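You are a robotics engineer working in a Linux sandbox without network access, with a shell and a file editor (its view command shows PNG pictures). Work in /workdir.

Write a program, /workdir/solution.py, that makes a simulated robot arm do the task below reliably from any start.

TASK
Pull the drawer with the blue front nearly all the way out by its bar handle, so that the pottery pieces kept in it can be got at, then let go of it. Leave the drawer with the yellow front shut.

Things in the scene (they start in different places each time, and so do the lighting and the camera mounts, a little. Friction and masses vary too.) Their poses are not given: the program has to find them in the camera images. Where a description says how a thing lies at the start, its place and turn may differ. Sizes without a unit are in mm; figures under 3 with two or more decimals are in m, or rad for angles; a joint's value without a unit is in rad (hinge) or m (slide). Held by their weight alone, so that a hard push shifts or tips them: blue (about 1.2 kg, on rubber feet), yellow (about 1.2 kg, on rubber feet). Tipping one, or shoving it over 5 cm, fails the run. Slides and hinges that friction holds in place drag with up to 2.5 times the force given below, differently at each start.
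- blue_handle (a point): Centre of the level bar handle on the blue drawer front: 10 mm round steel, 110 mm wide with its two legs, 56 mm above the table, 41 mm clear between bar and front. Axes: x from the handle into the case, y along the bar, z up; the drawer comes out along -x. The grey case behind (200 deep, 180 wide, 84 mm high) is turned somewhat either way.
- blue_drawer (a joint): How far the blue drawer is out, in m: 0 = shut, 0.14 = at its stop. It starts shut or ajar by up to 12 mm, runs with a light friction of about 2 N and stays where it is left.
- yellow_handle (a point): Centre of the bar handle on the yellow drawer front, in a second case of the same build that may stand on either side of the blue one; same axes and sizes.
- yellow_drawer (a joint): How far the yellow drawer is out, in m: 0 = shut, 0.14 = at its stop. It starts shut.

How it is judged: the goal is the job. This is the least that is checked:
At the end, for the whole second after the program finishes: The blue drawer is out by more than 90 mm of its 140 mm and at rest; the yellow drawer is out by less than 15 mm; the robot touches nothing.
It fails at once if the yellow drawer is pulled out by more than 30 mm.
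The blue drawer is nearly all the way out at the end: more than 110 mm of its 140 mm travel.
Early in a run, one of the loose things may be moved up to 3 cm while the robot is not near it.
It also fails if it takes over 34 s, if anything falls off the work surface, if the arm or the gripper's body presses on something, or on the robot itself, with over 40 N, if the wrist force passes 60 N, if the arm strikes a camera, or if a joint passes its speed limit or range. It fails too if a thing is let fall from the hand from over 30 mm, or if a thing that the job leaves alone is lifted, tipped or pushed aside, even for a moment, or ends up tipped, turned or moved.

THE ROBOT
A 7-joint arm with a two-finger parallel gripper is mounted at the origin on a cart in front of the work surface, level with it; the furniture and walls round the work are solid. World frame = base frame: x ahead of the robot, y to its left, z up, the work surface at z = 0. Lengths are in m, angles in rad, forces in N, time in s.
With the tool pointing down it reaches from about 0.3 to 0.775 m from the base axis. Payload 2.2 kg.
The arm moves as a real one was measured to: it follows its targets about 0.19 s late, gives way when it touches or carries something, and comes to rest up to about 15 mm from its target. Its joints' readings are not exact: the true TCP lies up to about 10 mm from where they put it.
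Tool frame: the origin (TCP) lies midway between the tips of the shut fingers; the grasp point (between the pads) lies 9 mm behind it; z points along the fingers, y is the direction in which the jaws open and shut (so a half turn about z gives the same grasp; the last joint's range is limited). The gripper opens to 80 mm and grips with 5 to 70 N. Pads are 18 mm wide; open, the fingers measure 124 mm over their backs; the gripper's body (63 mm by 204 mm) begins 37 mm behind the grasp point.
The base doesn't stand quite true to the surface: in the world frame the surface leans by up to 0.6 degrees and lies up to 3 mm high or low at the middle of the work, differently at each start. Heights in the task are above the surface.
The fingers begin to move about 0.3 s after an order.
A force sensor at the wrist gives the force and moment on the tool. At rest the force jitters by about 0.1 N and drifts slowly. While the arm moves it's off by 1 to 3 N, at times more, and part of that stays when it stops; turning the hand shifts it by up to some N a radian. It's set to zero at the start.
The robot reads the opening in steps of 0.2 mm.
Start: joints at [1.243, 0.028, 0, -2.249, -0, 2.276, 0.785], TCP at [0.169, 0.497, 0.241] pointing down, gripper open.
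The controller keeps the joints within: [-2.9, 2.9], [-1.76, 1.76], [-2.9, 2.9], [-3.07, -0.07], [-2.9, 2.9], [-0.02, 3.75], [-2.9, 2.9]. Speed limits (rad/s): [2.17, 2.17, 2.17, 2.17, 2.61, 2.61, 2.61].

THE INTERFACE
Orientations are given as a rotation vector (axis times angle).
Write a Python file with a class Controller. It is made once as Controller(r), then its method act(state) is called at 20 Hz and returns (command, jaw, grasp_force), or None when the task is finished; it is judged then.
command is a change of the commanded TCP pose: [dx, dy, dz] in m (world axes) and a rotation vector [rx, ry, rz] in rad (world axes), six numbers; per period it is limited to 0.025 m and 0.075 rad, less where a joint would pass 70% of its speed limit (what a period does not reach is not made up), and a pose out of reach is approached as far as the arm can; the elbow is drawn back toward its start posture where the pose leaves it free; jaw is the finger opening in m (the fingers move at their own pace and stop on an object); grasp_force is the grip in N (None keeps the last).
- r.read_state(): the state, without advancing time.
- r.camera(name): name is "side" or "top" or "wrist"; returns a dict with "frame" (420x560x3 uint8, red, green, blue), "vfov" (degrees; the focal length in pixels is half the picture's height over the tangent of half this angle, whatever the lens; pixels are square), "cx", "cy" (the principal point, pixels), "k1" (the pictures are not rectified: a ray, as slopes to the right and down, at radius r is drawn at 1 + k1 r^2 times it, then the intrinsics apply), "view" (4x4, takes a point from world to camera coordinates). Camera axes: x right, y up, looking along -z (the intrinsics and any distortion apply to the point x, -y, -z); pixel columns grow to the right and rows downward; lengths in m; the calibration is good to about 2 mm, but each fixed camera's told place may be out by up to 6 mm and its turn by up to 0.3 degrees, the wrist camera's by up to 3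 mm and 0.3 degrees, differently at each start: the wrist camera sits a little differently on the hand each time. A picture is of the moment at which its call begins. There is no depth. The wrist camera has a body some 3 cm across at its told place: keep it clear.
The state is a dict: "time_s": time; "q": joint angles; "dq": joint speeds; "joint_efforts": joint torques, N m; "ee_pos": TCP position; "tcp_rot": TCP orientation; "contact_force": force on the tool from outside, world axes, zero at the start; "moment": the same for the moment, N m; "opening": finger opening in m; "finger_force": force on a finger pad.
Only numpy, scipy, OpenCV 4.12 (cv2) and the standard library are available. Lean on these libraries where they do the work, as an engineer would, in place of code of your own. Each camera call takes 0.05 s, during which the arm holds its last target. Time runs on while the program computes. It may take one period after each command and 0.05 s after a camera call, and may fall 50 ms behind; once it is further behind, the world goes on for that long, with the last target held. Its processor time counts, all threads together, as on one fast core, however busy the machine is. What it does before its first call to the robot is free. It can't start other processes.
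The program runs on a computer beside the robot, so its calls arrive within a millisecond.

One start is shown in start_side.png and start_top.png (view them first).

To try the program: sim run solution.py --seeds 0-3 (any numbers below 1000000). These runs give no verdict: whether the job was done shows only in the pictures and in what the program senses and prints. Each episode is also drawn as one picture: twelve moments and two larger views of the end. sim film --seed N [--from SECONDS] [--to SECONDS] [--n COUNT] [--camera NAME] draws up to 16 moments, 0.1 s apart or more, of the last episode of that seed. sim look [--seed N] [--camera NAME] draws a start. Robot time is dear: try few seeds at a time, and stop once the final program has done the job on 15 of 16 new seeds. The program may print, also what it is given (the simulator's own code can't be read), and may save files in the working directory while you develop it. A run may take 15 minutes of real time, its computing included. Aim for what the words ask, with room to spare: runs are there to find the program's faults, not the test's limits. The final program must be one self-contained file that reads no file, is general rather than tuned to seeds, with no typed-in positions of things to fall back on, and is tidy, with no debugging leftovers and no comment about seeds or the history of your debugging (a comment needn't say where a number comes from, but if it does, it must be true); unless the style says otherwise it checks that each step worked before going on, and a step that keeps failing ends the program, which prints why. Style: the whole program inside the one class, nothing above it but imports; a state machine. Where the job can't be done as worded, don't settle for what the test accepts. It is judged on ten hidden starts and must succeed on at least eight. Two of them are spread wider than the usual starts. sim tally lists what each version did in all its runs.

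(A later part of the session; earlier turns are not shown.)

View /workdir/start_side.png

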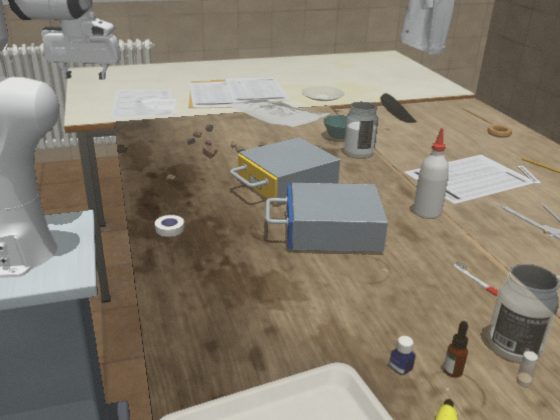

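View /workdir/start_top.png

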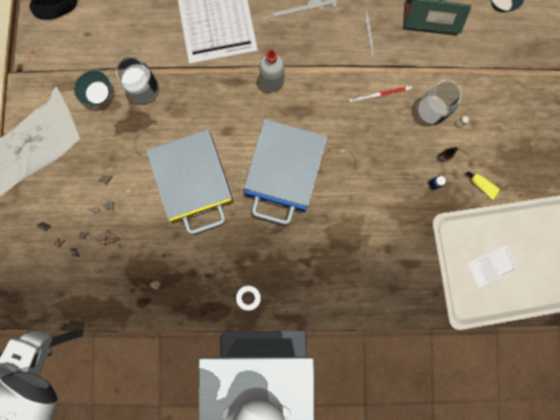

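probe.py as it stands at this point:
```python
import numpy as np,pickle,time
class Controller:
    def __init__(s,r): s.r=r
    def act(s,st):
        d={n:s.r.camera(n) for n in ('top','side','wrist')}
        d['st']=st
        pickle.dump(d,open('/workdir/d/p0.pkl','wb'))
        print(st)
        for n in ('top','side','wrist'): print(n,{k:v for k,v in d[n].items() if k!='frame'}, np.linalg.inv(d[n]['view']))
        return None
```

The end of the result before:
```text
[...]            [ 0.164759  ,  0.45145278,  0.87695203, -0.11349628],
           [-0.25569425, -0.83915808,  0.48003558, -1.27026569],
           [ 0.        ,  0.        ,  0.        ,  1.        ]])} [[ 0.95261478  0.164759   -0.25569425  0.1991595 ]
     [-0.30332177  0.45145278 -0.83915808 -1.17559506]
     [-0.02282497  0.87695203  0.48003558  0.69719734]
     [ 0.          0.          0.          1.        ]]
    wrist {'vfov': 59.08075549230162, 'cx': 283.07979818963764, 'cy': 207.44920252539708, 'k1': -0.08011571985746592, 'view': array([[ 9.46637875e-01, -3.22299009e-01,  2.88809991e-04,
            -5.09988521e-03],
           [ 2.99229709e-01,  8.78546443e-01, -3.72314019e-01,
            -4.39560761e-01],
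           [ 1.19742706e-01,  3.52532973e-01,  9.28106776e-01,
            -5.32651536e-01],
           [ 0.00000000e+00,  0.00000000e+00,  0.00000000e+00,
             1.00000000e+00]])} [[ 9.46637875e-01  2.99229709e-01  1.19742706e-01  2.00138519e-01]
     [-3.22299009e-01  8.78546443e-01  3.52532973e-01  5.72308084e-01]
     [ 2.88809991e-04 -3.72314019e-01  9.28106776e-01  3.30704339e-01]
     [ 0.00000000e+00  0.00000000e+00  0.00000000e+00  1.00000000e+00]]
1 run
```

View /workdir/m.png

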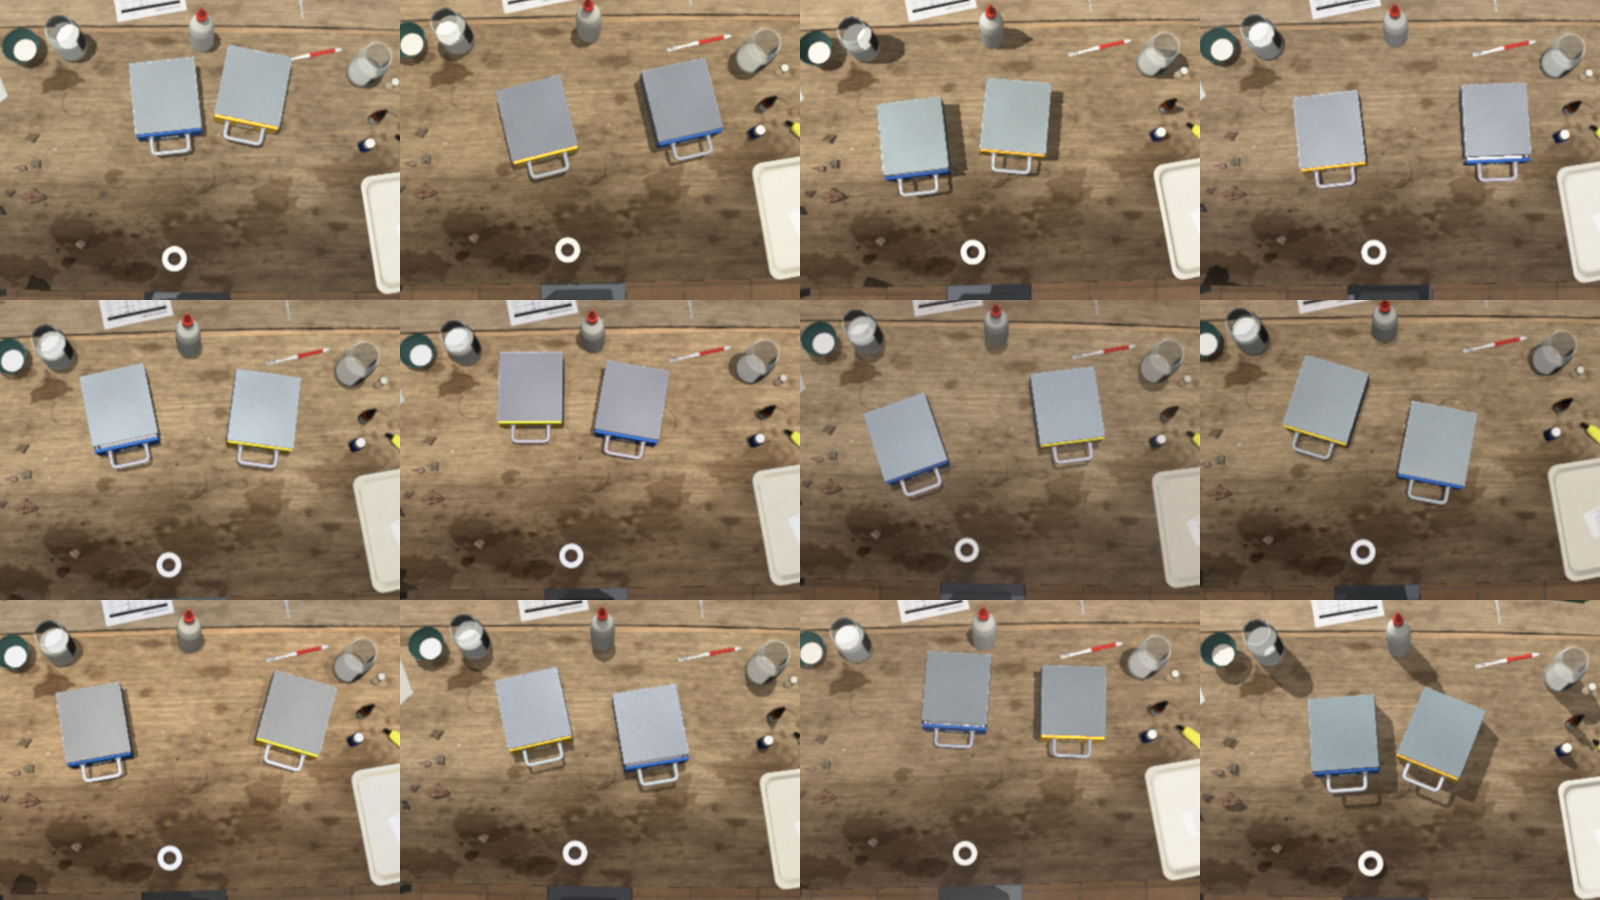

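```bash
cd /workdir; cat > t1.py <<'E'
import cv2,numpy as np,pickle
from scipy.spatial.transform import Rotation as R
from scipy.optimize import least_squares
d=pickle.load(open('d/p0.pkl','rb'));cam=d['top']
def proj(cam,P):
    c=P@cam['view'][:3,:3].T+cam['view'][:3,3]
    s=np.stack([c[...,0],-c[...,1]],-1)/-c[...,2:3]
    f=210/np.tan(np.radians(cam['vfov'])/2)
    return s*(1+cam['k1']*(s**2).sum(-1,keepdims=True))*f+[cam['cx'],cam['cy']]
xs=np.arange(.3,.85,.002);ys=np.arange(-.55,.55,.002)
X,Y=np.meshgrid(xs,ys,indexing='ij')
uv=proj(cam,np.dstack([X,Y,X*0+.07])).astype('f4')
for i in range(5,17):
    im=cv2.remap(cv2.imread(f'pics/look_{i}.png'),uv[...,0],uv[...,1],cv2.INTER_LINEAR)
    h=cv2.cvtColor(im,cv2.COLOR_BGR2HSV)
    m=cv2.inRange(h,(100,110,50),(125,255,255))
    n,l,st,_=cv2.connectedComponentsWithStats(m)
    for k in range(1,n):
        if st[k,4]>15:
            p=np.c_[X[l==k],Y[l==k]].astype('f4');print(i,st[k,4],np.round(np.hstack(cv2.minAreaRect(p)),3),np.median(h[l==k],0))
def fk(q):
    T=np.eye(4)
    for (a,dd,al),t in zip([(0,.333,0),(0,0,-1),(0,.316,1),(.0825,0,1),(-.0825,.384,-1),(0,0,1),(.088,0,1)],q):
        A=np.eye(4);A[:3,:3]=R.from_euler('x',al*np.pi/2).as_matrix();A[0,3]=a
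        B=np.eye(4);B[:3,:3]=R.from_euler('z',t).as_matrix();B[2,3]=dd;T=T@A@B
    B=np.eye(4);B[:3,:3]=R.from_euler('z',-np.pi/4).as_matrix();B[2,3]=.107+.112
    return T@B
print(fk(d['st']['q'])[:3,3],d['st']['ee_pos'])
for tilt in (0,10,15,20):
  for r in (.3,.32,.35):
    Rt=R.from_euler('y',-tilt,degrees=True).as_matrix()@np.array([[0,1,0],[1,0,0],[0,0,-1.]])
    def e(q):
        T=fk(q);return np.r_[T[:3,3]-[r,0,.05],R.from_matrix(T[:3,:3]@Rt.T).as_rotvec(),q[2]*.01]
    print(tilt,r,least_squares(e,[0,.2,0,-2.6,0,2.8,-.7]).x.round(2))
im=cv2.imread('pics/look_8.png')[100:250,300:450]
cv2.imwrite('m.png',cv2.resize(im,None,fx=6,fy=6,interpolation=cv2.INTER_CUBIC))
E
python3 t1.py
```

View /workdir/m.png

```text
5 64 [ 6.2800e-01 -4.9500e-01  2.6000e-02  1.3000e-02  3.0964e+01] [113.  158.5  70.5]
5 559 [0.662 0.035 0.018 0.175 6.115] [109. 160. 156.]
6 490 [ 6.5400e-01 -2.9400e-01  1.3000e-02  1.8200e-01  1.3158e+01] [108. 157. 167.]
7 461 [0.55  0.174 0.013 0.173 6.843] [109. 159. 156.]
7 54 [ 6.5800e-01 -4.7300e-01  2.6000e-02  1.1000e-02  3.4992e+01] [113.  158.5  69.5]
8 379 [ 0.588 -0.314  0.012  0.176  2.974] [109. 158. 175.]
8 50 [ 6.5400e-01 -4.8300e-01  2.3000e-02  1.1000e-02  2.6566e+01] [113.  164.5  63.5]
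9 558 [ 0.629  0.15   0.018  0.175 12.144] [108.  166.5 165. ]
9 47 [ 6.3100e-01 -4.7100e-01  2.4000e-02  9.0000e-03  2.6565e+01] [113. 168.  63.]
10 22 [ 6.370e-01 -4.720e-01  1.300e-02  8.000e-03  5.134e+01] [113.  165.5  58. ]
10 551 [ 6.5400e-01 -1.1900e-01  1.7100e-01  1.7000e-02  8.0134e+01] [109. 168. 176.]
11 312 [5.5700e-01 1.7500e-01 9.0000e-03 1.7100e-01 1.9983e+01] [110. 136. 135.]
12 407 [ 5.3200e-01 -1.3100e-01  1.7700e-01  1.1000e-02  7.9114e+01] [109. 161. 162.]
13 479 [ 0.591  0.223  0.015  0.176 10.204] [108. 163. 154.]
13 41 [ 6.440e-01 -4.650e-01  2.300e-02  1.100e-02  3.369e+01] [113. 161.  59.]
14 478 [ 0.581 -0.203  0.013  0.174  9.583] [109.  163.5 171. ]
14 20 [ 6.430e-01 -4.900e-01  1.400e-02  7.000e-03  9.462e+00] [113.  154.5  55.5]
15 19 [ 0.649 -0.452  0.01   0.008  0.   ] [114. 146.  59.]
15 448 [6.7900e-01 7.7000e-02 1.7100e-01 1.5000e-02 8.6634e+01] [110.  140.  162.5]
16 491 [0.559 0.097 0.014 0.175 4.399] [109. 162. 143.]
16 59 [ 6.1600e-01 -4.8600e-01  2.5000e-02  1.2000e-02  3.0964e+01] [113. 168.  64.]
[0.16875164 0.49623807 0.23976135] [0.1687514  0.49623738 0.23956135]
0 0.3 [ 0.    0.05  0.   -3.01  0.    3.06 -0.79]
0 0.32 [ 0.    0.08  0.   -2.95  0.    3.03 -0.79]
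0 0.35 [ 0.    0.13  0.   -2.86  0.    2.99 -0.79]
10 0.3 [ 0.    0.11  0.   -3.09  0.    3.37 -0.79]
10 0.32 [ 0.    0.13  0.   -3.04  0.    3.34 -0.79]
10 0.35 [-0.    0.16 -0.   -2.95 -0.    3.29 -0.79]
15 0.3 [ 0.    0.17  0.   -3.12  0.    3.55 -0.79]
15 0.32 [ 0.    0.18 -0.   -3.07  0.    3.51 -0.79]
15 0.35 [ 0.    0.2   0.   -2.99  0.    3.45 -0.79]
20 0.3 [ 0.    0.25  0.   -3.14  0.    3.75 -0.79]
20 0.32 [ 0.    0.25  0.   -3.09  0.    3.69 -0.79]
20 0.35 [ 0.    0.26 -0.   -3.01  0.    3.62 -0.79]
```

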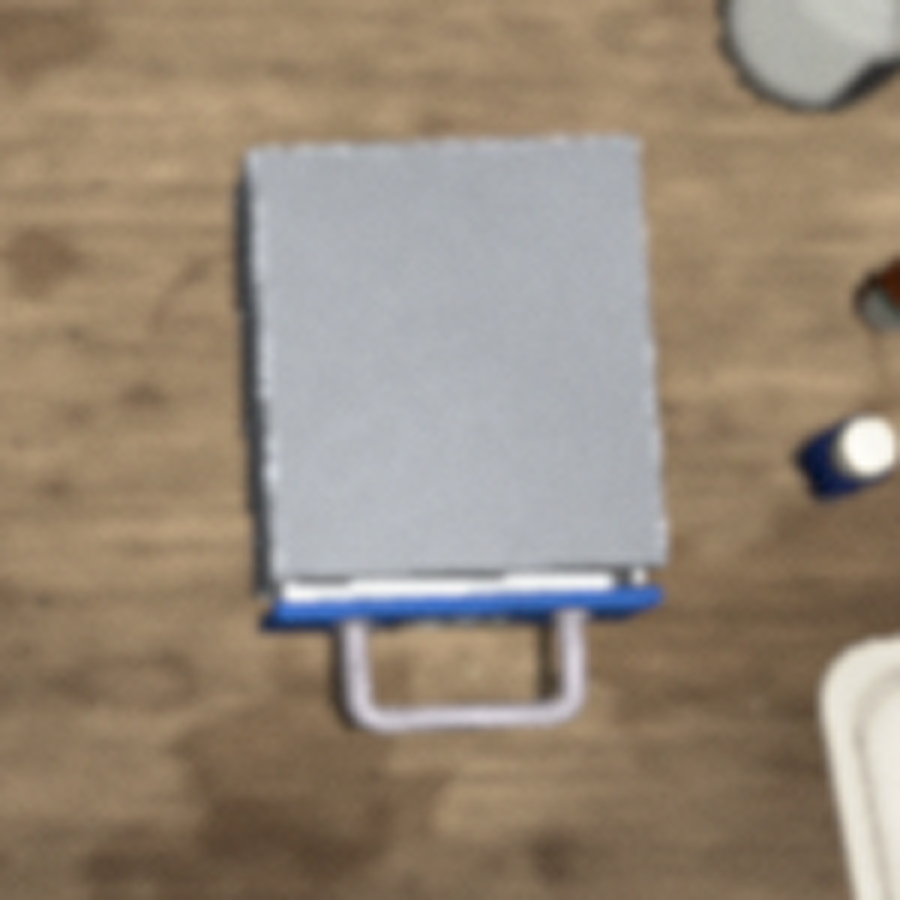

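```bash
cd /workdir; cat > probe.py <<'E'
import numpy as np,pickle,time,cv2
from scipy.spatial.transform import Rotation as R
def proj(cam,P):
    c=P@cam['view'][:3,:3].T+cam['view'][:3,3]
    s=np.stack([c[...,0],-c[...,1]],-1)/-c[...,2:3]
    f=210/np.tan(np.radians(cam['vfov'])/2)
    return s*(1+cam['k1']*(s**2).sum(-1,keepdims=True))*f+[cam['cx'],cam['cy']]
class Controller:
    def __init__(s,r): s.r=r; s.g=s.run(); s.jaw=.08; s.log=[]; s.shots=[]
    def act(s,st):
        s.st=st; c=next(s.g,None)
        if c is None:
            import os
            pickle.dump((s.shots,s.log),open(f'/workdir/d/h{len(os.listdir("/workdir/d"))}.pkl','wb')); return None
        s.log.append((st,c)); return c,s.jaw,20
    def shot(s):
        d={n:s.r.camera(n) for n in ('wrist','top','side')}; d['st']=s.st; s.shots.append(d); return d
    def err(s,p,Q): return np.r_[p-s.st['ee_pos'],(Q*R.from_rotvec(s.st['tcp_rot']).inv()).as_rotvec()]
    def go(s,p,Q,T):
        e=s.err(p,Q); n=int(T*20); u=np.linspace(0,1,n+1); w=np.diff(u*u*(3-2*u))
        for k in w: yield e*k
        for k in range(6): yield np.zeros(6)
        print('arr',(s.err(p,Q)*1e3).round(1))
        for k in range(20): yield s.err(p,Q)*.12
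        print('set',(s.err(p,Q)*1e3).round(1),s.st['contact_force'].round(1))
    def run(s):
        cam=s.shot()['top']
        X,Y=np.meshgrid(np.arange(.3,.85,.002),np.arange(-.55,.55,.002),indexing='ij')
        uv=proj(cam,np.dstack([X,Y,X*0+.07])).astype('f4')
        h=cv2.cvtColor(cv2.remap(cam['frame'],uv[...,0],uv[...,1],1),cv2.COLOR_RGB2HSV)
        n,l,st,_=cv2.connectedComponentsWithStats(cv2.inRange(h,(100,110,50),(125,255,255)))
        k=1+st[1:,4].argmax(); vx,vy,x,y=cv2.fitLine(np.c_[X[l==k],Y[l==k]].astype('f4'),cv2.DIST_L2,0,.01,.01).ravel()
        yaw=np.arctan(-vx/vy); H=np.array([x-.048*np.cos(yaw),y-.048*np.sin(yaw),.056]); print(H,yaw)
        Q=R.from_euler('z',yaw)*R.from_euler('y',-12,degrees=True)*R.from_matrix([[0,1,0],[1,0,0],[0,0,-1.]])
        z=Q.apply([0,0,1])
        yield from s.go(H-.12*z,Q,2.5); s.shot()
        s.jaw=.036
        yield from s.go(H-.05*z,Q,.8); s.shot()
E
sim run probe.py --seeds 3-4; sim run probe.py --seeds 6; ls d; python3 -c "
import pickle,cv2,numpy as np
S=[pickle.load(open(f'd/h{i}.pkl','rb'))[0] for i in (1,2,3)]
cv2.imwrite('m.png',np.vstack([np.hstack([s[k]['wrist']['frame'] for s in S]) for k in (1,2)]+[np.hstack([s[2]['side']['frame'] for s in S])])[...,::-1])"
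```

View /workdir/m.png

```text
seed 3: ran (7.65 s)
  peaks (forces smoothed over 0.04 s; joint_speed as a share of its limit): {'wrist_N': 2.0, 'joint_speed': 0.69}
  printed:
    [ 0.51709181 -0.33227935  0.056     ] 0.034857467
    arr [ 36.6 -86.9  -3.9  -5.1 -25.   27. ]
    set [ -3.7   4.7   7.1 -28.    8.5  -5.6] [ 0.2 -0.1 -0.4]
    arr [  2.2  -3.6  -2.3   4.5 -31.9  -5.7]
    set [-0.6  1.4  0.9 -0.8  1.2  1. ] [-0.2 -0.2 -0.1]
seed 4: ran (7.7 s, 0.05 s of it while the program computed)
  peaks (forces smoothed over 0.04 s; joint_speed as a share of its limit): {'wrist_N': 0.84, 'joint_speed': 0.4}
  printed:
    [0.59370428 0.11467397 0.056     ] 0.17437932
    arr [  6.6   2.7   0.7   7.9 -19.6  11.2]
    set [-0.3 -0.9  0.4 -8.7 -0.9  3.2] [ 0.2  0.  -0.2]
    arr [-0.1  1.1  2.  10.8 -0.1 -4.2]
    set [-1.5  0.1  1.4  0.9  0.1 -7.1] [ 0.3  0.1 -0.1]
seed 3 drawn, picture: /workdir/pics/film_3_3.png
seed 4 drawn, picture: /workdir/pics/film_3_4.png
2 run
seed 6: ran (7.65 s)
  peaks (forces smoothed over 0.04 s; joint_speed as a share of its limit): {'wrist_N': 0.7, 'joint_speed': 0.39}
  printed:
    [0.48580965 0.14080638 0.056     ] 0.36522433
    arr [  6.1   2.4   0.2   4.9 -19.    9.2]
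    set [-0.5  0.   0.4  1.1  0.2 -0.5] [-0.4  0.  -0.3]
    arr [-0.1 -0.   1.5  0.6 -3.1 -0.4]
    set [-2.   0.3  0.8  0.2  0.1 -9.5] [-0.5  0.3  0.2]
seed 6 drawn, picture: /workdir/pics/film_4_6.png
1 run
h1.pkl
h2.pkl
h3.pkl
p0.pkl
```

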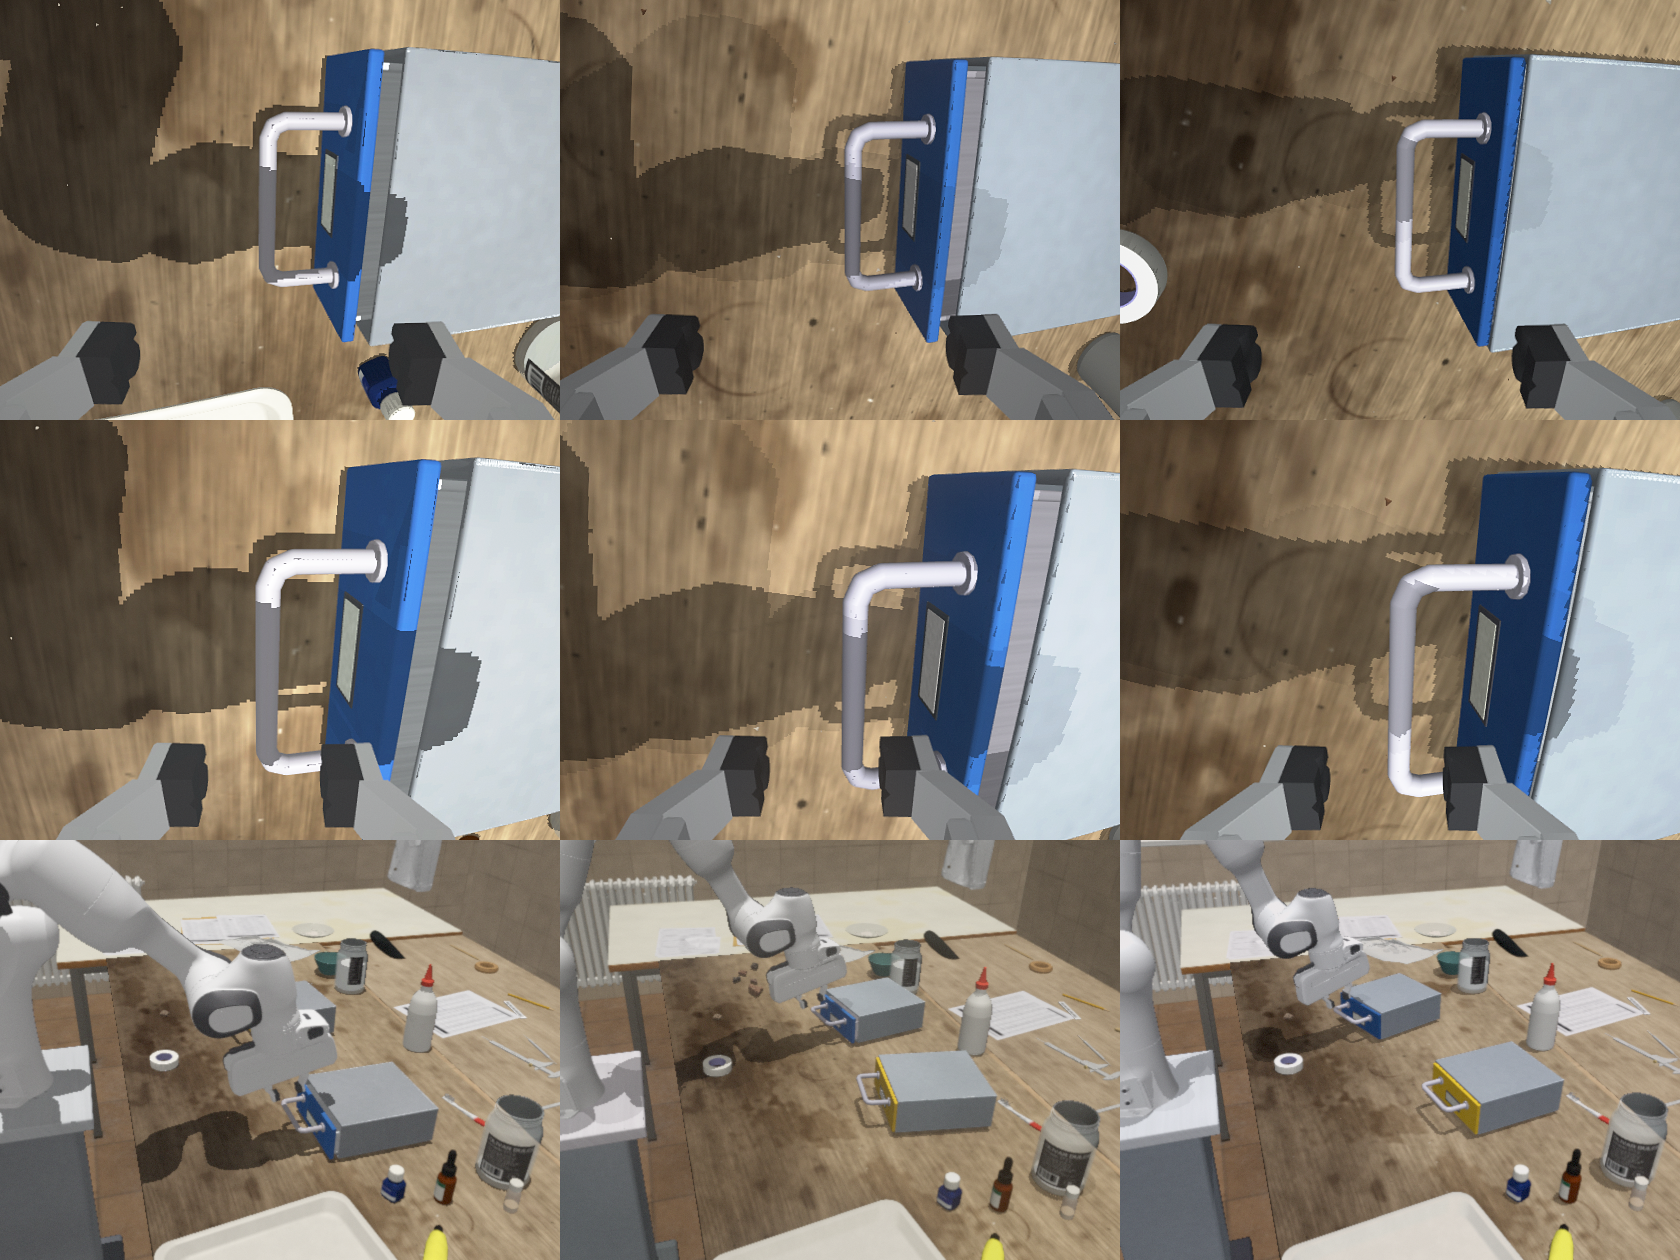

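```bash
cd /workdir; cat > t2.py <<'E'
import cv2,numpy as np,pickle
from scipy.spatial.transform import Rotation as R
from scipy.optimize import least_squares
from scipy.ndimage import map_coordinates,gaussian_filter1d
from probe import proj
def W(p,P): return P@R.from_euler('z',p[3]).as_matrix().T+p[:3]
def outline(p,cam,g):
    eye=R.from_euler('z',-p[3]).apply(np.linalg.inv(cam['view'])[:3,3]-p[:3])
    P=[];N=[];G=[]
    def seg(a,b,n,out,r,gid):
        a=np.array(a);b=np.array(b);pts=np.linspace(a,b,n);nn=np.cross(b-a,pts-eye);nn/=np.linalg.norm(nn,axis=1)[:,None];nn*=np.sign(nn@out)[:,None]
        P.append(pts+r*nn);N.append(nn);G.extend([gid]*n)
    leg,hw,xb,zt,zb,rr=g
    for s in (1,-1):
        seg([0,-.035,0],[0,.035,0],20,[s,0,0],rr,0)
        for t in(1,-1): seg([.013,t*leg,0],[.026,t*leg,0],6,[0,s,0],rr,1)
        seg([.046,s*hw,zb+.008],[.046,s*hw,zt-.008],10,[0,s,0],0,2)
    seg([.046,-.075,zb],[.046,.075,zb],20,[-1,0,0],0,3)
    seg([xb,-.075,zt],[xb,.075,zt],20,[1,0,0],0,4)
    return np.vstack(P),np.vstack(N),np.array(G)
def feat(cam):
    f=cam['frame'].astype('f4');return (f[...,2]-f[...,0])/(f.sum(2)+15)
def match(p,cam,g,rng):
    P,N,G=outline(p,cam,g);u=proj(cam,W(p,P));n=proj(cam,W(p,P+.001*N))-u;n/=np.linalg.norm(n,axis=1)[:,None]
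    t=np.arange(-rng,rng+.01,.25);S=u[:,None]+t[:,None]*n[:,None]
    d=-gaussian_filter1d(map_coordinates(feat(cam),[S[...,1],S[...,0]],order=1,mode='nearest'),3,axis=1,order=1)*4
    k=d.argmax(1);i=np.arange(len(k));return S[i,k],n,d[i,k]>.02,G
C=[];ps=[]
for i,p in zip((1,2,3),([.517,-.332,.056,.035],[.5937,.1147,.056,.174],[.4858,.1408,.056,.365])):
    S=pickle.load(open(f'd/h{i}.pkl','rb'))[0]
    for k in(1,2): C.append(S[k]['wrist']);ps.append(p)
ps=np.array(ps);g=np.array([.05,.088,.054,.026,-.05,.005])
for rng in (12,8,5,3,3):
    M=[match(p,c,g,rng) for p,c in zip(ps,C)]
    def res(x):
        gg=np.r_[.05,x[24:]]
        return np.concatenate([(((proj(c,W(p,outline(p,c,gg)[0]))-m[0])*m[1]).sum(1))*m[2] for p,c,m in zip(x[:24].reshape(6,4),C,M)])
    o=least_squares(res,np.r_[ps.ravel(),g[1:]],loss='soft_l1' if rng>5 else 'cauchy',f_scale=.7,x_scale=.001);ps=o.x[:24].reshape(6,4);g=np.r_[.05,o.x[24:]]
    print(g.round(4),np.median(abs(o.fun)))
print(ps.round(4))
r=o.fun.reshape(6,-1);print(np.array([[np.median(x[M[0][3]==k]) for k in range(5)] for x in r]).round(2))
I=[]
for p,c in zip(ps,C):
    im=cv2.resize(c['frame'],None,fx=2,fy=2)
    for u in proj(c,W(p,outline(p,c,g)[0])): cv2.circle(im,tuple((u*2+.5).round().astype(int)),2,(255,0,0),-1)
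    I.append(im[:,400:1000])
    x=np.arange(.045,.08,.001);X,Y=np.meshgrid(x,np.linspace(-.075,.075,40));u=proj(c,W(p,np.dstack([X,Y,X*0+.028])))
    print(np.median(map_coordinates(c['frame'][...,1].astype('f4'),[u[...,1],u[...,0]],order=1),0).astype(int))
cv2.imwrite('m.png',np.vstack([np.hstack(I[::2]),np.hstack(I[1::2])])[...,::-1])
E
python3 t2.py
```

View /workdir/m.png

```text
[ 0.05    0.0876  0.0535  0.0232 -0.043   0.005 ] 0.0251945963100781
[ 0.05    0.0878  0.0533  0.0235 -0.0433  0.005 ] 0.12966970101262193
[ 0.05    0.0878  0.0535  0.0232 -0.0433  0.005 ] 0.09099155052110434
[ 0.05    0.0878  0.0534  0.0233 -0.0434  0.005 ] 0.03841898039636017
[ 0.05    0.0878  0.0535  0.0232 -0.0434  0.005 ] 0.026807880875776003
[[ 0.5159 -0.3325  0.0558  0.009 ]
 [ 0.5157 -0.3309  0.0551  0.0074]
 [ 0.6041  0.1136  0.0628  0.1751]
 [ 0.5965  0.1133  0.062   0.1625]
 [ 0.4902  0.1399  0.0669  0.3476]
 [ 0.4897  0.1404  0.0665  0.3467]]
[[-0.03  0.    0.61  0.03 -0.01]
 [ 0.    0.02  0.    0.26 -0.  ]
 [ 0.02  0.02  0.26 -0.23  0.  ]
 [ 0.    0.    0.    0.    0.  ]
 [ 0.01 -0.02  0.11  0.    0.12]
 [ 0.01  0.   -0.11 -0.25  0.  ]]
[128 130 130 130 129 127 113 128 127 127 126 126 126 126 126 127 126  94
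 139 179 196 196 196 196 196 196 196 197 197 196 197 197 199 198 199]
[151 149 149 149 147 129 147 146 146 146 147 147 146 146 146 147 124 108
 161 161 215 217 218 218 217 218 218 218 218 218 219 218 218 218 218]
[117 122 123 122 122 114 125 145 144 144 144 144 144 144 144 146 112  85
 138 166 191 189 189 189 189 190 190 190 192 192 193 193 192 192 192]
[ 55  54  54  72 106 105 122 125 125 125 126 125 128 166 166 166 166 166
 167 167 167 168 122  92 114 139 179 206 207 207 207 213 212 215 219]
[100 100 100  99  98  76  95  81 118 162 189 189 188 188 188 187 187 188
 188 188 188 188 189 188 188 188 189 188 188 188 189 189 190 189 189]
[119 117 116 114  80 154 105  89 141 180 204 203 204 206 206 206 207 208
 210 210 213 214 212 213 213 214 214 213 213 214 214 214 214 215 214]
```

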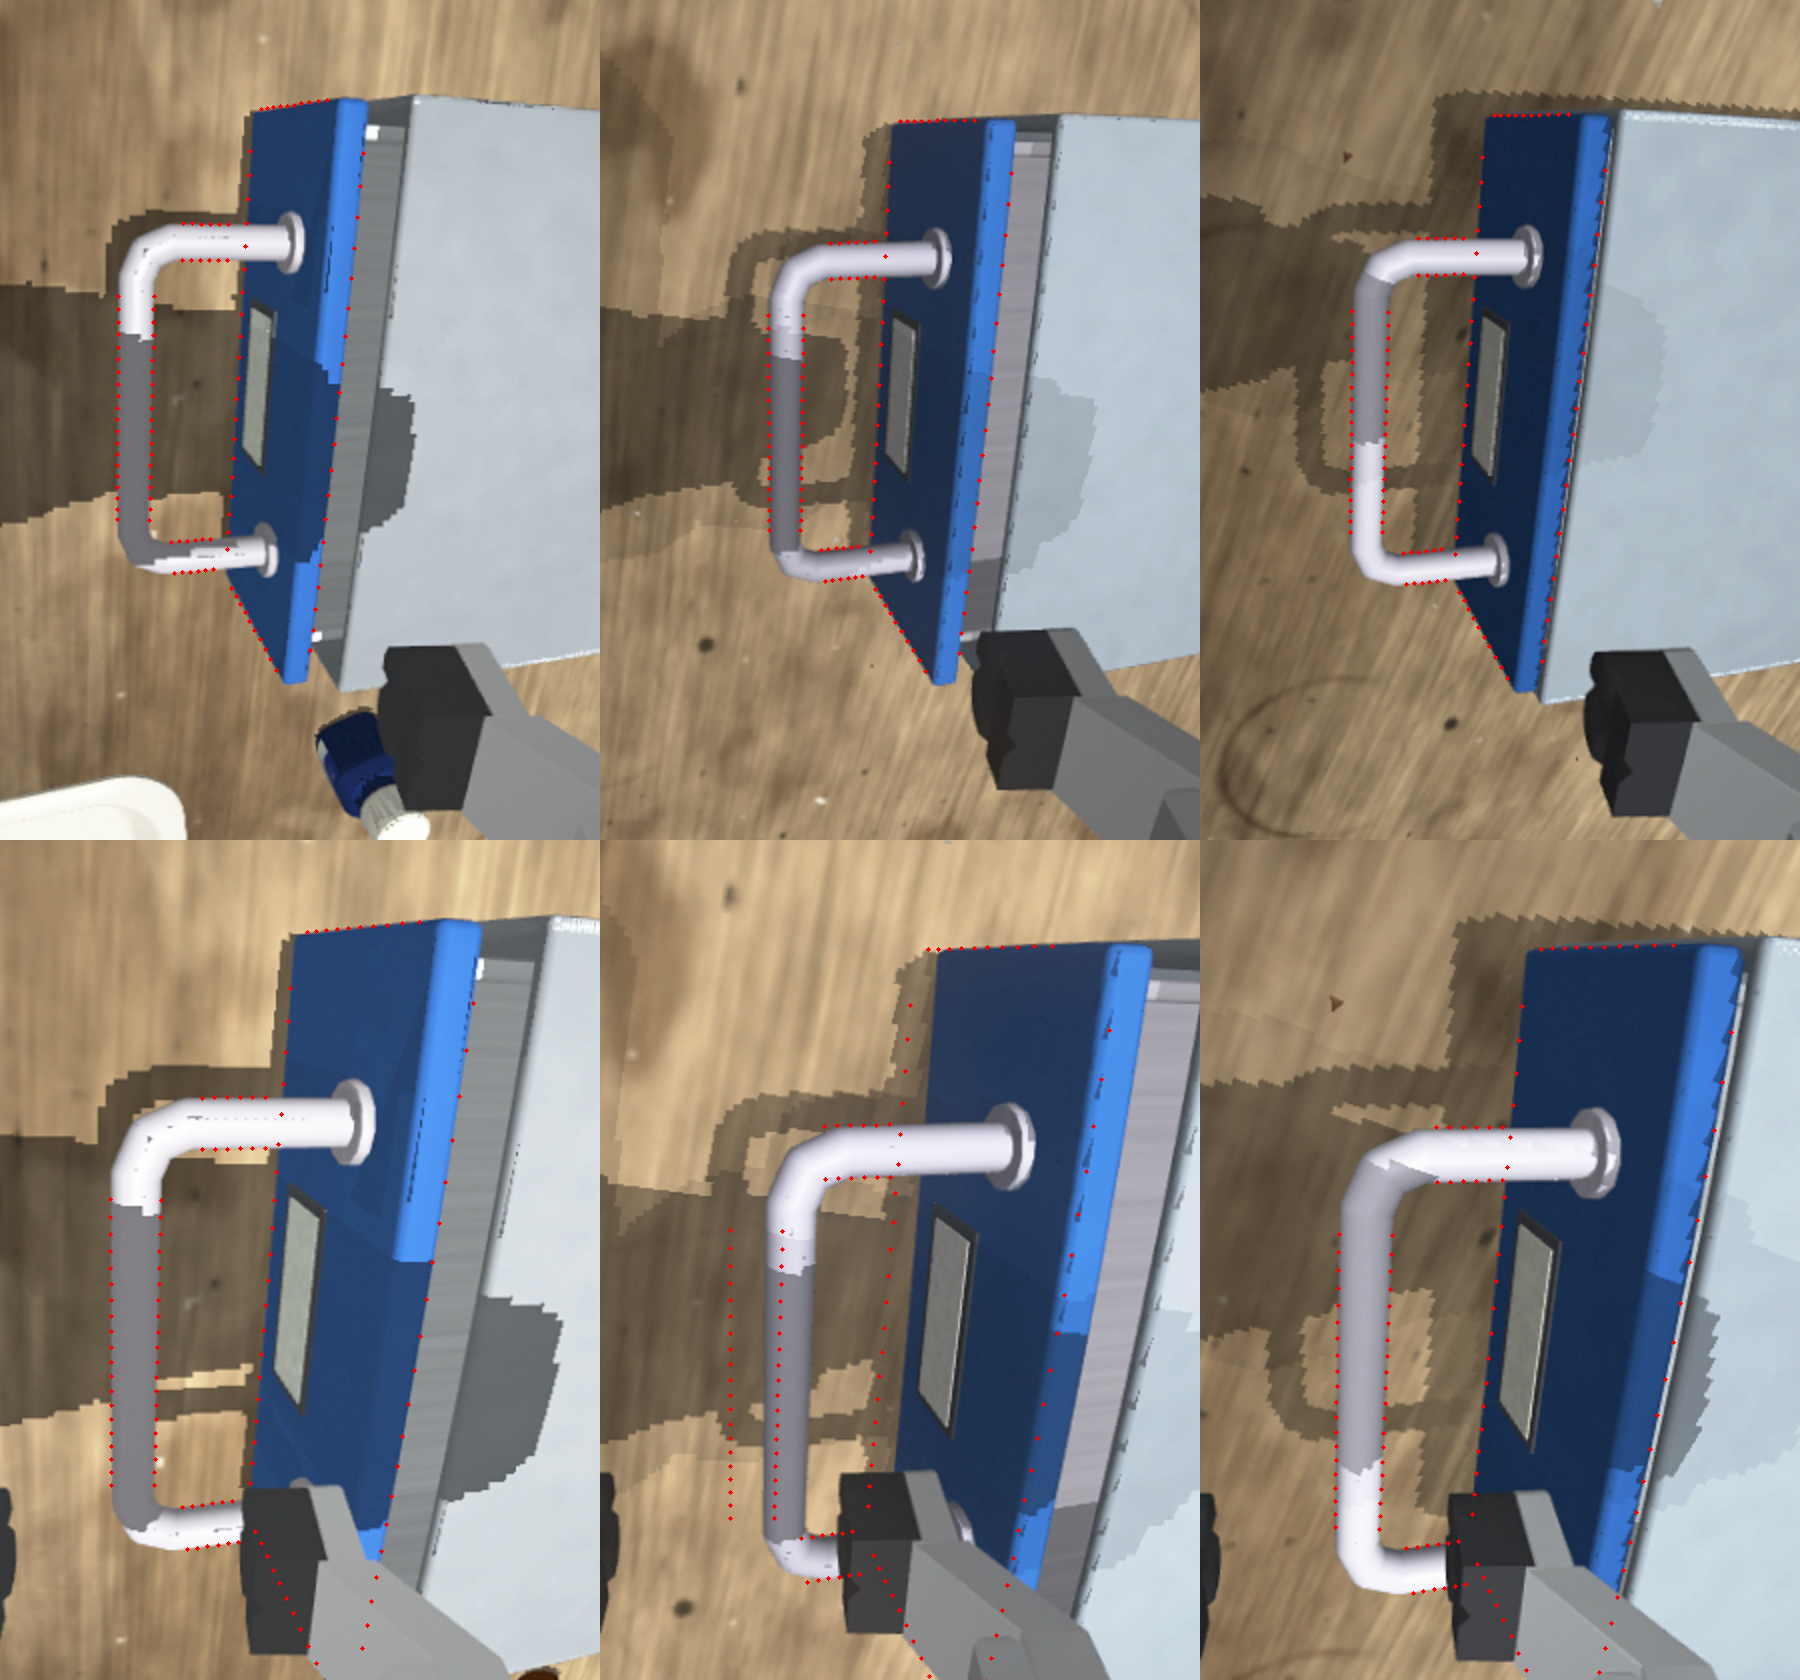

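```bash
cd /workdir; cat > solution.py <<'E'
from collections import deque

import cv2
import numpy as np
from scipy.ndimage import gaussian_filter1d, map_coordinates
from scipy.optimize import least_squares
from scipy.signal import find_peaks
from scipy.spatial.transform import Rotation


class Controller:
    """Pulls the blue drawer out by its bar handle and lets go of it.

    A state machine; each state is a method that runs once per period:

        locate -> survey -> align -> descend -> grip -> pull -> release -> rise -> survey -> finish

    The top camera finds the blue front roughly. The wrist camera then gives the handle's pose in
    the arm's own (inexact) coordinates and how far the drawer is out, both before and after the
    pull. A step that fails backs away and is tried again; repeated failure ends the program.

    A handle pose is (x, y, z, yaw). The handle frame has its origin at the centre of the bar,
    x into the case, y along the bar and z up.
    """

    # Drawer geometry, handle frame (m).
    BAR_HEIGHT = 0.056
    BAR_RADIUS = 0.005
    LEG_Y = 0.050
    FRONT_FACE_X, FRONT_BACK_X = 0.046, 0.0535
    FRONT_BOTTOM_Z, FRONT_TOP_Z = -0.0434, 0.0233
    FRONT_HALF_WIDTH = 0.0878
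    CASE_TOP_Z = 0.028
    TRAVEL = 0.140

    # The job.
    OUT_GOAL = 0.129
    OUT_ENOUGH = 0.119
    MAX_FAILURES = 3
    LAST_GRASP_TIME = 23.0
    TIME_LIMIT = 31.0

    # TCP places, handle frame (m). The grasp is biased outward so that closing the jaws
    # draws the drawer out instead of pushing on the case.
    SURVEY_POINT = (0.025, 0.0, 0.120)
    ABOVE_POINT = (0.0, 0.0, 0.050)
    GRASP_POINT = (0.001, 0.0, -0.009)

    # Gripper.
    JAW_WIDE, JAW_NARROW = 0.080, 0.036
    GRIP_FORCE = 20.0

    # Motion.
    PERIOD = 0.05
    LAG_PERIODS = 4
    SERVO_GAIN = 0.10
    FAST, SLOW = 0.24, 0.05  # mean speeds, m/s
    TURN_SPEED = 0.5         # mean, rad/s
    SETTLE_TIME = 2.0

    # Forces (N).
    BUMP_FORCE = 6.0
    PULL_FORCE = 11.0
    FORCE_DEADBAND = 1.5
    YIELD_GAIN = 0.00012     # m per N and period

    def __init__(self, r):
        self.robot = r
        self.state = r.read_state()
        self.home = self.tcp()
        self.ref = self.tcp()
        self.ref_history = deque([self.ref] * (self.LAG_PERIODS + 1), self.LAG_PERIODS + 1)
        self.jaw = self.JAW_WIDE
        self.handle = None
        self.out = 0.0
        self.tilt = 0.0
        self.force_zero = np.zeros(3)
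        self.failures = 0
        self.pulls = 0
        self.abort_reason = None
        self.enter(self.locate, self.home)

    def act(self, state):
        self.state = state
        if state["time_s"] > self.TIME_LIMIT and self.abort_reason is None:
            self.abort_reason = f"out of time in state '{self.phase.__name__}'"
            self.back_away()
        self.phase()
        if self.phase == self.finish:
            self.finish()
            return None
        return self.servo(), self.jaw, self.GRIP_FORCE

    # ------------------------------------------------------------------ states

    def locate(self):
        """With the arm out of the way, find the blue front from above."""
        if not self.arrived(0.02):
            return
        handle = self.find_front(self.robot.camera("top"))
        if handle is None:
            self.fail("no blue drawer front in the top picture", self.go_home)
            return
        self.handle = handle
        # Leaning the hand back lifts its body clear of the case, but costs reach near the base.
        pulled_radius = np.linalg.norm(self.to_world(handle, [-self.TRAVEL, 0, 0])[:2])
        self.tilt = np.radians(np.interp(pulled_radius, [0.29, 0.34], [4, 12]))
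        self.go_survey()

    def survey(self):
        """From above the handle, measure its pose and how far the drawer is out."""
        if not (self.arrived(0.006) and self.jaw_reached()):
            return
        camera = self.robot.camera("wrist")
        handle = self.fit_handle(camera, self.handle)
        if handle is None:
            self.fail("the handle is not in the wrist picture", self.go_home)
            return
        shift = np.linalg.norm(handle[:2] - self.handle[:2])
        self.handle = handle
        if shift > 0.02:
            self.fail("the handle is not where it was expected", self.go_survey)
            return
        out = self.measure_out(camera, handle)
        if out is None:
            self.fail("the edge of the case is not in the wrist picture", self.go_survey)
            return
        self.out = out
        if out >= self.OUT_ENOUGH:
            self.phase = self.finish
        elif self.pulls:
            self.pulls = 0
            self.fail(f"the drawer came out only {out * 1000:.0f} mm", self.go_align)
        else:
            self.go_align()

    def align(self):
        """Just over the bar, check once more that the fingers will straddle it."""
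        if not (self.arrived(0.002) and self.jaw_reached()):
            return
        if self.state["time_s"] > self.LAST_GRASP_TIME:
            self.abort_reason = "no time left for a pull"
            self.back_away()
            return
        handle = self.fit_handle(self.robot.camera("wrist"), self.handle)
        if handle is None or np.linalg.norm(handle[:3] - self.handle[:3]) > 0.005:
            self.fail("the close look did not confirm the handle's place", self.go_survey)
            return
        self.force_zero = self.state["contact_force"].copy()
        self.enter(self.descend, self.hand_pose(self.GRASP_POINT), self.SLOW)

    def descend(self):
        """Lower the fingers either side of the bar."""
        if np.linalg.norm(self.force()) > self.BUMP_FORCE:
            self.fail("the hand touched something on the way down", self.back_away)
        elif self.arrived(0.0015):
            if self.distance_to_goal() > 0.005:
                self.fail("the hand did not reach the bar", self.back_away)
                return
            self.force_zero = self.state["contact_force"].copy()
            self.jaw = 0.0
            self.enter(self.grip, self.ref)

    def grip(self):
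        """Close the jaws and check that the bar is between them."""
        self.yield_to_force((0, 1, 2))
        if self.elapsed() > 0.9 and self.holding_bar():
            self.pulls += 1
            stroke = self.turn(self.handle).apply([self.out - self.OUT_GOAL, 0, 0])
            self.enter(self.pull, (self.ref[0] + stroke, self.ref[1]), self.SLOW)
        elif self.elapsed() > 2.0:
            self.fail("the jaws did not close on the bar", self.back_away)

    def pull(self):
        """Draw the handle along the slide, giving way across it."""
        self.yield_to_force((1, 2))
        if not self.holding_bar():
            self.pulls = 0
            self.fail("the bar slipped from the jaws", self.back_away)
        elif self.force()[0] > self.PULL_FORCE or self.arrived(0.003):
            self.back_away()

    def release(self):
        """Open the jaws; the handle is then known to lie between them."""
        if self.jaw_reached() or self.elapsed() > 1.5:
            position, rotation = self.tcp()
            if self.pulls:
                centre = position - self.turn(self.handle).apply(self.GRASP_POINT)
                self.handle = np.r_[centre, self.handle[3]]
            lift = max(0.0, self.hand_pose(self.ABOVE_POINT)[0][2] - position[2])
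            self.enter(self.rise, (self.ref[0] + [0, 0, lift], rotation), 2 * self.SLOW)

    def rise(self):
        """Lift the fingers straight up, clear of the handle and the case."""
        if not self.arrived(0.008):
            return
        if self.abort_reason:
            self.phase = self.finish
        else:
            self.go_survey()

    def finish(self):
        """Report the outcome."""
        if self.abort_reason:
            print(f"Gave up: {self.abort_reason}.")
        else:
            print(f"Done: the blue drawer is out {self.out * 1000:.0f} mm and let go.")

    # ------------------------------------------------------------- transitions

    def enter(self, phase, goal, speed=FAST):
        """Switch state and start a straight move of the reference pose to the goal."""
        self.phase = phase
        self.phase_start = self.state["time_s"]
        self.move = self.difference(goal, self.ref)
        duration = max(np.linalg.norm(self.move[:3]) / speed,
                       np.linalg.norm(self.move[3:]) / self.TURN_SPEED)
        if duration > 0:
            duration = max(duration, min(1.0, 2 * np.sqrt(duration)))
        progress = np.linspace(0, 1, int(np.ceil(duration / self.PERIOD)) + 1)
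        self.move_shares = deque(np.diff(progress ** 2 * (3 - 2 * progress)))
        self.periods_settling = 0

    def go_home(self):
        self.enter(self.locate, self.home)

    def go_survey(self):
        self.jaw = self.JAW_WIDE
        self.enter(self.survey, self.hand_pose(self.SURVEY_POINT))

    def go_align(self):
        self.jaw = self.JAW_NARROW
        self.enter(self.align, self.hand_pose(self.ABOVE_POINT))

    def back_away(self):
        """Stop where the hand is and let go."""
        if self.handle is None:
            self.phase = self.finish
            return
        self.jaw = max(self.jaw, self.JAW_NARROW)
        self.enter(self.release, self.tcp())

    def fail(self, reason, recover):
        """Count a failed step; recover from it, or give up after too many."""
        self.failures += 1
        if self.failures > self.MAX_FAILURES:
            self.abort_reason = reason
            self.back_away()
        else:
            print(f"Trying again: {reason}.")
            recover()

    # ------------------------------------------------------------------ motion

    def servo(self):
        """Advance the reference; the command adds a share of the arm's lag-corrected error."""
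        error = self.difference(self.ref_history[0], self.tcp())
        if self.move_shares:
            self.shift_reference(self.move * self.move_shares.popleft())
        else:
            self.periods_settling += 1
        step = self.difference(self.ref, self.ref_history[-1])
        self.ref_history.append(self.ref)
        return step + self.SERVO_GAIN * error

    def shift_reference(self, step):
        self.ref = (self.ref[0] + step[:3], Rotation.from_rotvec(step[3:]) * self.ref[1])

    def yield_to_force(self, axes):
        """Move the reference with the contact force along the given handle axes."""
        force = self.force()
        excess = force - np.clip(force, -self.FORCE_DEADBAND, self.FORCE_DEADBAND)
        step = np.clip(self.YIELD_GAIN * excess, -0.001, 0.001) * np.isin(range(3), axes)
        self.shift_reference(np.r_[self.turn(self.handle).apply(step), 0, 0, 0])

    def arrived(self, tolerance):
        """The move is over and the arm is within tolerance, or has had its time to get there."""
        if self.periods_settling * self.PERIOD > self.SETTLE_TIME:
            return True
        return (self.periods_settling > self.LAG_PERIODS + 2
                and self.distance_to_goal() < tolerance
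                and np.abs(self.state["dq"]).max() < 0.06)

    def distance_to_goal(self):
        return np.linalg.norm(self.ref[0] - self.state["ee_pos"])

    def elapsed(self):
        return self.state["time_s"] - self.phase_start

    def jaw_reached(self):
        return abs(self.state["opening"] - self.jaw) < 0.003 or self.elapsed() > 3.0

    def holding_bar(self):
        return abs(self.state["opening"] - 2 * self.BAR_RADIUS) < 0.004

    def force(self):
        """Contact force since it was last zeroed, in handle axes."""
        return self.turn(self.handle).inv().apply(self.state["contact_force"] - self.force_zero)

    def tcp(self):
        return np.array(self.state["ee_pos"]), Rotation.from_rotvec(self.state["tcp_rot"])

    def hand_pose(self, point):
        """TCP pose at a point of the handle frame, with the jaws across the bar."""
        down = Rotation.from_matrix([[0, 1, 0], [1, 0, 0], [0, 0, -1]])
        rotation = self.turn(self.handle) * Rotation.from_euler("y", -self.tilt) * down
        return self.to_world(self.handle, point), rotation

    @staticmethod
    def difference(pose, other):
        return np.r_[pose[0] - other[0], (pose[1] * other[1].inv()).as_rotvec()]

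    @staticmethod
    def turn(handle):
        return Rotation.from_euler("z", handle[3])

    def to_world(self, handle, points):
        return np.asarray(points) @ self.turn(handle).as_matrix().T + handle[:3]

    # ------------------------------------------------------------------ vision

    @staticmethod
    def project(camera, points):
        """Pixel (column, row) of world points; any leading array shape."""
        local = points @ camera["view"][:3, :3].T + camera["view"][:3, 3]
        slopes = local[..., :2] * [1, -1] / -local[..., 2:]
        focal = camera["frame"].shape[0] / 2 / np.tan(np.radians(camera["vfov"]) / 2)
        distortion = 1 + camera["k1"] * np.sum(slopes ** 2, axis=-1, keepdims=True)
        return focal * distortion * slopes + [camera["cx"], camera["cy"]]

    @staticmethod
    def sample(image, pixels, order=1):
        return map_coordinates(image, [pixels[..., 1], pixels[..., 0]], order=order, mode="nearest")

    def find_front(self, camera):
        """Rough handle pose from the blue strip of the right length in a plan view, or None."""
        x, y = np.meshgrid(np.arange(0.25, 0.90, 0.002), np.arange(-0.60, 0.60, 0.002))
        height = np.full_like(x, self.BAR_HEIGHT + self.FRONT_TOP_Z / 2)
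        pixels = self.project(camera, np.dstack([x, y, height])).astype(np.float32)
        plan = cv2.remap(camera["frame"], pixels, None, cv2.INTER_LINEAR)
        blue = cv2.inRange(cv2.cvtColor(plan, cv2.COLOR_RGB2HSV), (98, 100, 45), (125, 255, 255))
        blue = cv2.morphologyEx(blue, cv2.MORPH_CLOSE, np.ones((5, 3), np.uint8))
        count, labels = cv2.connectedComponents(blue)
        best, least_misfit = None, 0.05
        for label in range(1, count):
            points = np.c_[x[labels == label], y[labels == label]].astype(np.float32)
            if len(points) < 80:
                continue
            centre, sides, _ = cv2.minAreaRect(points)
            misfit = abs(max(sides) - 2 * self.FRONT_HALF_WIDTH)
            if misfit < least_misfit and min(sides) < 0.06:
                along = cv2.fitLine(points, cv2.DIST_L2, 0, 0.01, 0.01).ravel()
                yaw = (np.arctan2(along[1], along[0]) % np.pi) - np.pi / 2
                best, least_misfit = np.r_[centre, self.BAR_HEIGHT, yaw], misfit
        if best is not None:
            best[:3] = self.to_world(best, [-self.FRONT_FACE_X, 0, 0])
        return best

    def outline(self, camera, handle):
        """Silhouette points of the handle and the front with outward normals, handle frame."""
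        radius, face, back = self.BAR_RADIUS, self.FRONT_FACE_X, self.FRONT_BACK_X
        bottom, top, half = self.FRONT_BOTTOM_Z, self.FRONT_TOP_Z, self.FRONT_HALF_WIDTH
        # Start, end, number of points, outward side, radius.
        edges = [((face, -0.075, bottom), (face, 0.075, bottom), 20, (-1, 0, 0), 0),
                 ((back, -0.075, top), (back, 0.075, top), 20, (1, 0, 0), 0)]
        for side in (1, -1):
            edges.append(((0, -0.035, 0), (0, 0.035, 0), 20, (side, 0, 0), radius))
            edges.append(((face, side * half, bottom + 0.008), (face, side * half, top - 0.008),
                          10, (0, side, 0), 0))
            for leg in (self.LEG_Y, -self.LEG_Y):
                edges.append(((0.013, leg, 0), (0.026, leg, 0), 6, (0, side, 0), radius))
        eye = self.turn(handle).inv().apply(np.linalg.inv(camera["view"])[:3, 3] - handle[:3])
        points, normals = [], []
        for start, end, count, outward, offset in edges:
            normal = np.cross(np.subtract(end, start), start - eye)
            normal *= np.sign(normal @ outward) / np.linalg.norm(normal)
            points.append(np.linspace(start, end, count) + offset * normal)
            normals.append(np.tile(normal, (count, 1)))
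        return np.vstack(points), np.vstack(normals)

    def fit_handle(self, camera, guess):
        """Handle pose from fitting the outline to a wrist picture, or None if it fits badly."""
        # Shadows barely change this ratio, which rises from wood to steel to blue paint.
        frame = camera["frame"].astype(np.float32)
        blueness = (frame[..., 2] - frame[..., 0]) / (frame.sum(axis=2) + 15)
        handle = self.search_handle(camera, blueness, guess)
        for reach in (12, 8, 5, 3):
            points, normals = self.outline(camera, handle)
            pixels = self.project(camera, self.to_world(handle, points))
            outward = self.project(camera, self.to_world(handle, points + 0.001 * normals)) - pixels
            outward /= np.linalg.norm(outward, axis=1, keepdims=True)
            offsets = np.arange(-reach, reach + 0.1, 0.25)
            profiles = self.sample(blueness, pixels[:, None] + offsets[:, None] * outward[:, None])
            fall = -gaussian_filter1d(profiles, 3, axis=1, order=1)
            found = fall.max(axis=1) > 0.005
            edges = pixels + offsets[fall.argmax(axis=1), None] * outward
            if found.mean() < 0.5:
                return None

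            def misses(pose):
                shown = self.project(camera, self.to_world(pose, points))
                return np.sum((shown - edges) * outward, axis=1)[found]

            fit = least_squares(misses, handle, loss="soft_l1" if reach > 5 else "cauchy",
                                f_scale=0.7, x_scale=[0.001, 0.001, 0.001, 0.01], max_nfev=20)
            handle = fit.x
        on_edge = np.sum(np.abs(fit.fun) < 1.5) / len(points)
        return handle if on_edge > 0.6 and abs(handle[2] - self.BAR_HEIGHT) < 0.025 else None

    def search_handle(self, camera, blueness, guess):
        """The pose on a grid about the guess with the most contrast across the outline."""
        points, normals = (part[::2] for part in self.outline(camera, guess))
        either_side = np.stack([points - 0.003 * normals, points + 0.003 * normals])
        steps = np.arange(-0.045, 0.046, 0.003)
        shifts = np.stack(np.meshgrid(steps, steps, [0.0]), axis=-1).reshape(-1, 3)
        best, best_score = guess, -np.inf
        for yaw in np.arange(-0.18, 0.19, 0.06):
            pose = guess + [0, 0, 0, yaw]
            pixels = self.project(camera, self.to_world(pose, either_side) + shifts[:, None, None])
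            values = self.sample(blueness, pixels, order=0)
            scores = np.clip(values[:, 0] - values[:, 1], -0.2, 0.2).mean(axis=1)
            if scores.max() > best_score:
                best, best_score = pose + np.r_[shifts[scores.argmax()], 0], scores.max()
        return best

    def measure_out(self, camera, handle):
        """How far the drawer is out, from the front edge of the case's lid, or None.

        Going from the drawer front toward the back, that edge is the last straight step from
        dark to bright: beyond it lies only the plain lid.
        """
        outs = np.arange(-0.006, self.TRAVEL + 0.008, 0.0005)
        x, y = np.meshgrid(self.FRONT_BACK_X + outs, np.linspace(-0.05, 0.08, 40))
        lid = self.to_world(handle, np.dstack([x, y, np.full_like(x, self.CASE_TOP_Z)]))
        brightness = self.sample(camera["frame"][..., 1].astype(np.float32), self.project(camera, lid))
        rise = np.median(gaussian_filter1d(np.log(brightness + 10), 2, axis=1, order=1), axis=0)
        peaks, _ = find_peaks(rise, height=0.025)
        return max(0.0, outs[peaks[-1]]) if len(peaks) else None
E
cat > t3.py <<'E'
import pickle,time,numpy as np,cv2
from solution import Controller
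class Rb:
    def read_state(s): return pickle.load(open('d/p0.pkl','rb'))['st']
c=Controller(Rb());rng=np.random.default_rng(0)
if __name__=='__main__':
  for i in(1,2,3):
    S=pickle.load(open(f'd/h{i}.pkl','rb'))[0]
    g=c.find_front(S[0]['top']);print('top',g.round(4))
    for k in(1,2):
        t=time.process_time();h=c.fit_handle(S[k]['wrist'],g);print(h.round(4),c.measure_out(S[k]['wrist'],h),time.process_time()-t)
        E=[c.fit_handle(S[k]['wrist'],g+rng.uniform(-1,1,4)*[.03,.03,.005,.15]) for _ in range(15)]
        print('  ',sum(e is None for e in E),np.abs(np.array([e for e in E if e is not None])-h).max(0).round(4))
E
OMP_NUM_THREADS=1 python3 t3.py
cat > mkdbg.py <<'E'
s=open('solution.py').read().replace('class Controller:','class Base:')
s+='''
import pickle,os
class Rec:
    def __init__(s,r): s.r=r; s.shots=[]
    def read_state(s): return s.r.read_state()
    def camera(s,n): c=s.r.camera(n); s.shots.append((n,c)); return c
class Controller(Base):
    def __init__(s,r): s.log=[]; s.last=None; super().__init__(Rec(r))
    def act(s,st):
        c=super().act(st); n=s.phase.__name__
        f=s.force() if s.handle is not None else np.zeros(3)
        s.log.append((n,st,s.ref[0],f,s.handle))
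        if n!=s.last and n in ('survey','align','descend','pull','finish'): print(f"{st['time_s']:.1f} {n} h={np.round(s.handle,4)} out={s.out:.4f} op={st['opening']:.4f}")
        s.last=n
        if c is None:
            for p in ('descend','grip','pull','rise'):
                F=np.array([l[3] for l in s.log if l[0]==p])
                if len(F): print(p,F.min(0).round(1),F.max(0).round(1),end='; ')
            print()
            pickle.dump((s.robot.shots,s.log),open(f'/workdir/d/r{len(os.listdir("/workdir/d"))}.pkl','wb'))
        return c
'''
open('dbg.py','w').write(s)
E
python3 mkdbg.py
```

```text
top [ 0.5189 -0.3315  0.056   0.0329]
[ 0.5159 -0.3325  0.0557  0.0088] 0.010000000000000014 0.42830892500000006
   0 [0.     0.     0.0001 0.0002]
[ 0.5157 -0.331   0.055   0.0074] 0.009500000000000014 0.15657405800000035
   0 [0.     0.     0.     0.0002]
top [0.5946 0.1169 0.056  0.1745]
[0.6042 0.1136 0.0627 0.175 ] 0.010000000000000014 0.27864620699999954
   0 [0.     0.     0.     0.0002]
[0.6035 0.1143 0.0619 0.1743] 0.009500000000000014 0.16138486199999846
   0 [0.     0.     0.     0.0002]
top [0.4885 0.1404 0.056  0.3643]
[0.4902 0.1399 0.0669 0.3477] 5.204170427930421e-18 0.15865570499999926
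   0 [0.     0.     0.     0.0001]
[0.4897 0.1404 0.0664 0.3466] 0.0 0.16199613899999932
   0 [0.     0.     0.     0.0002]
```

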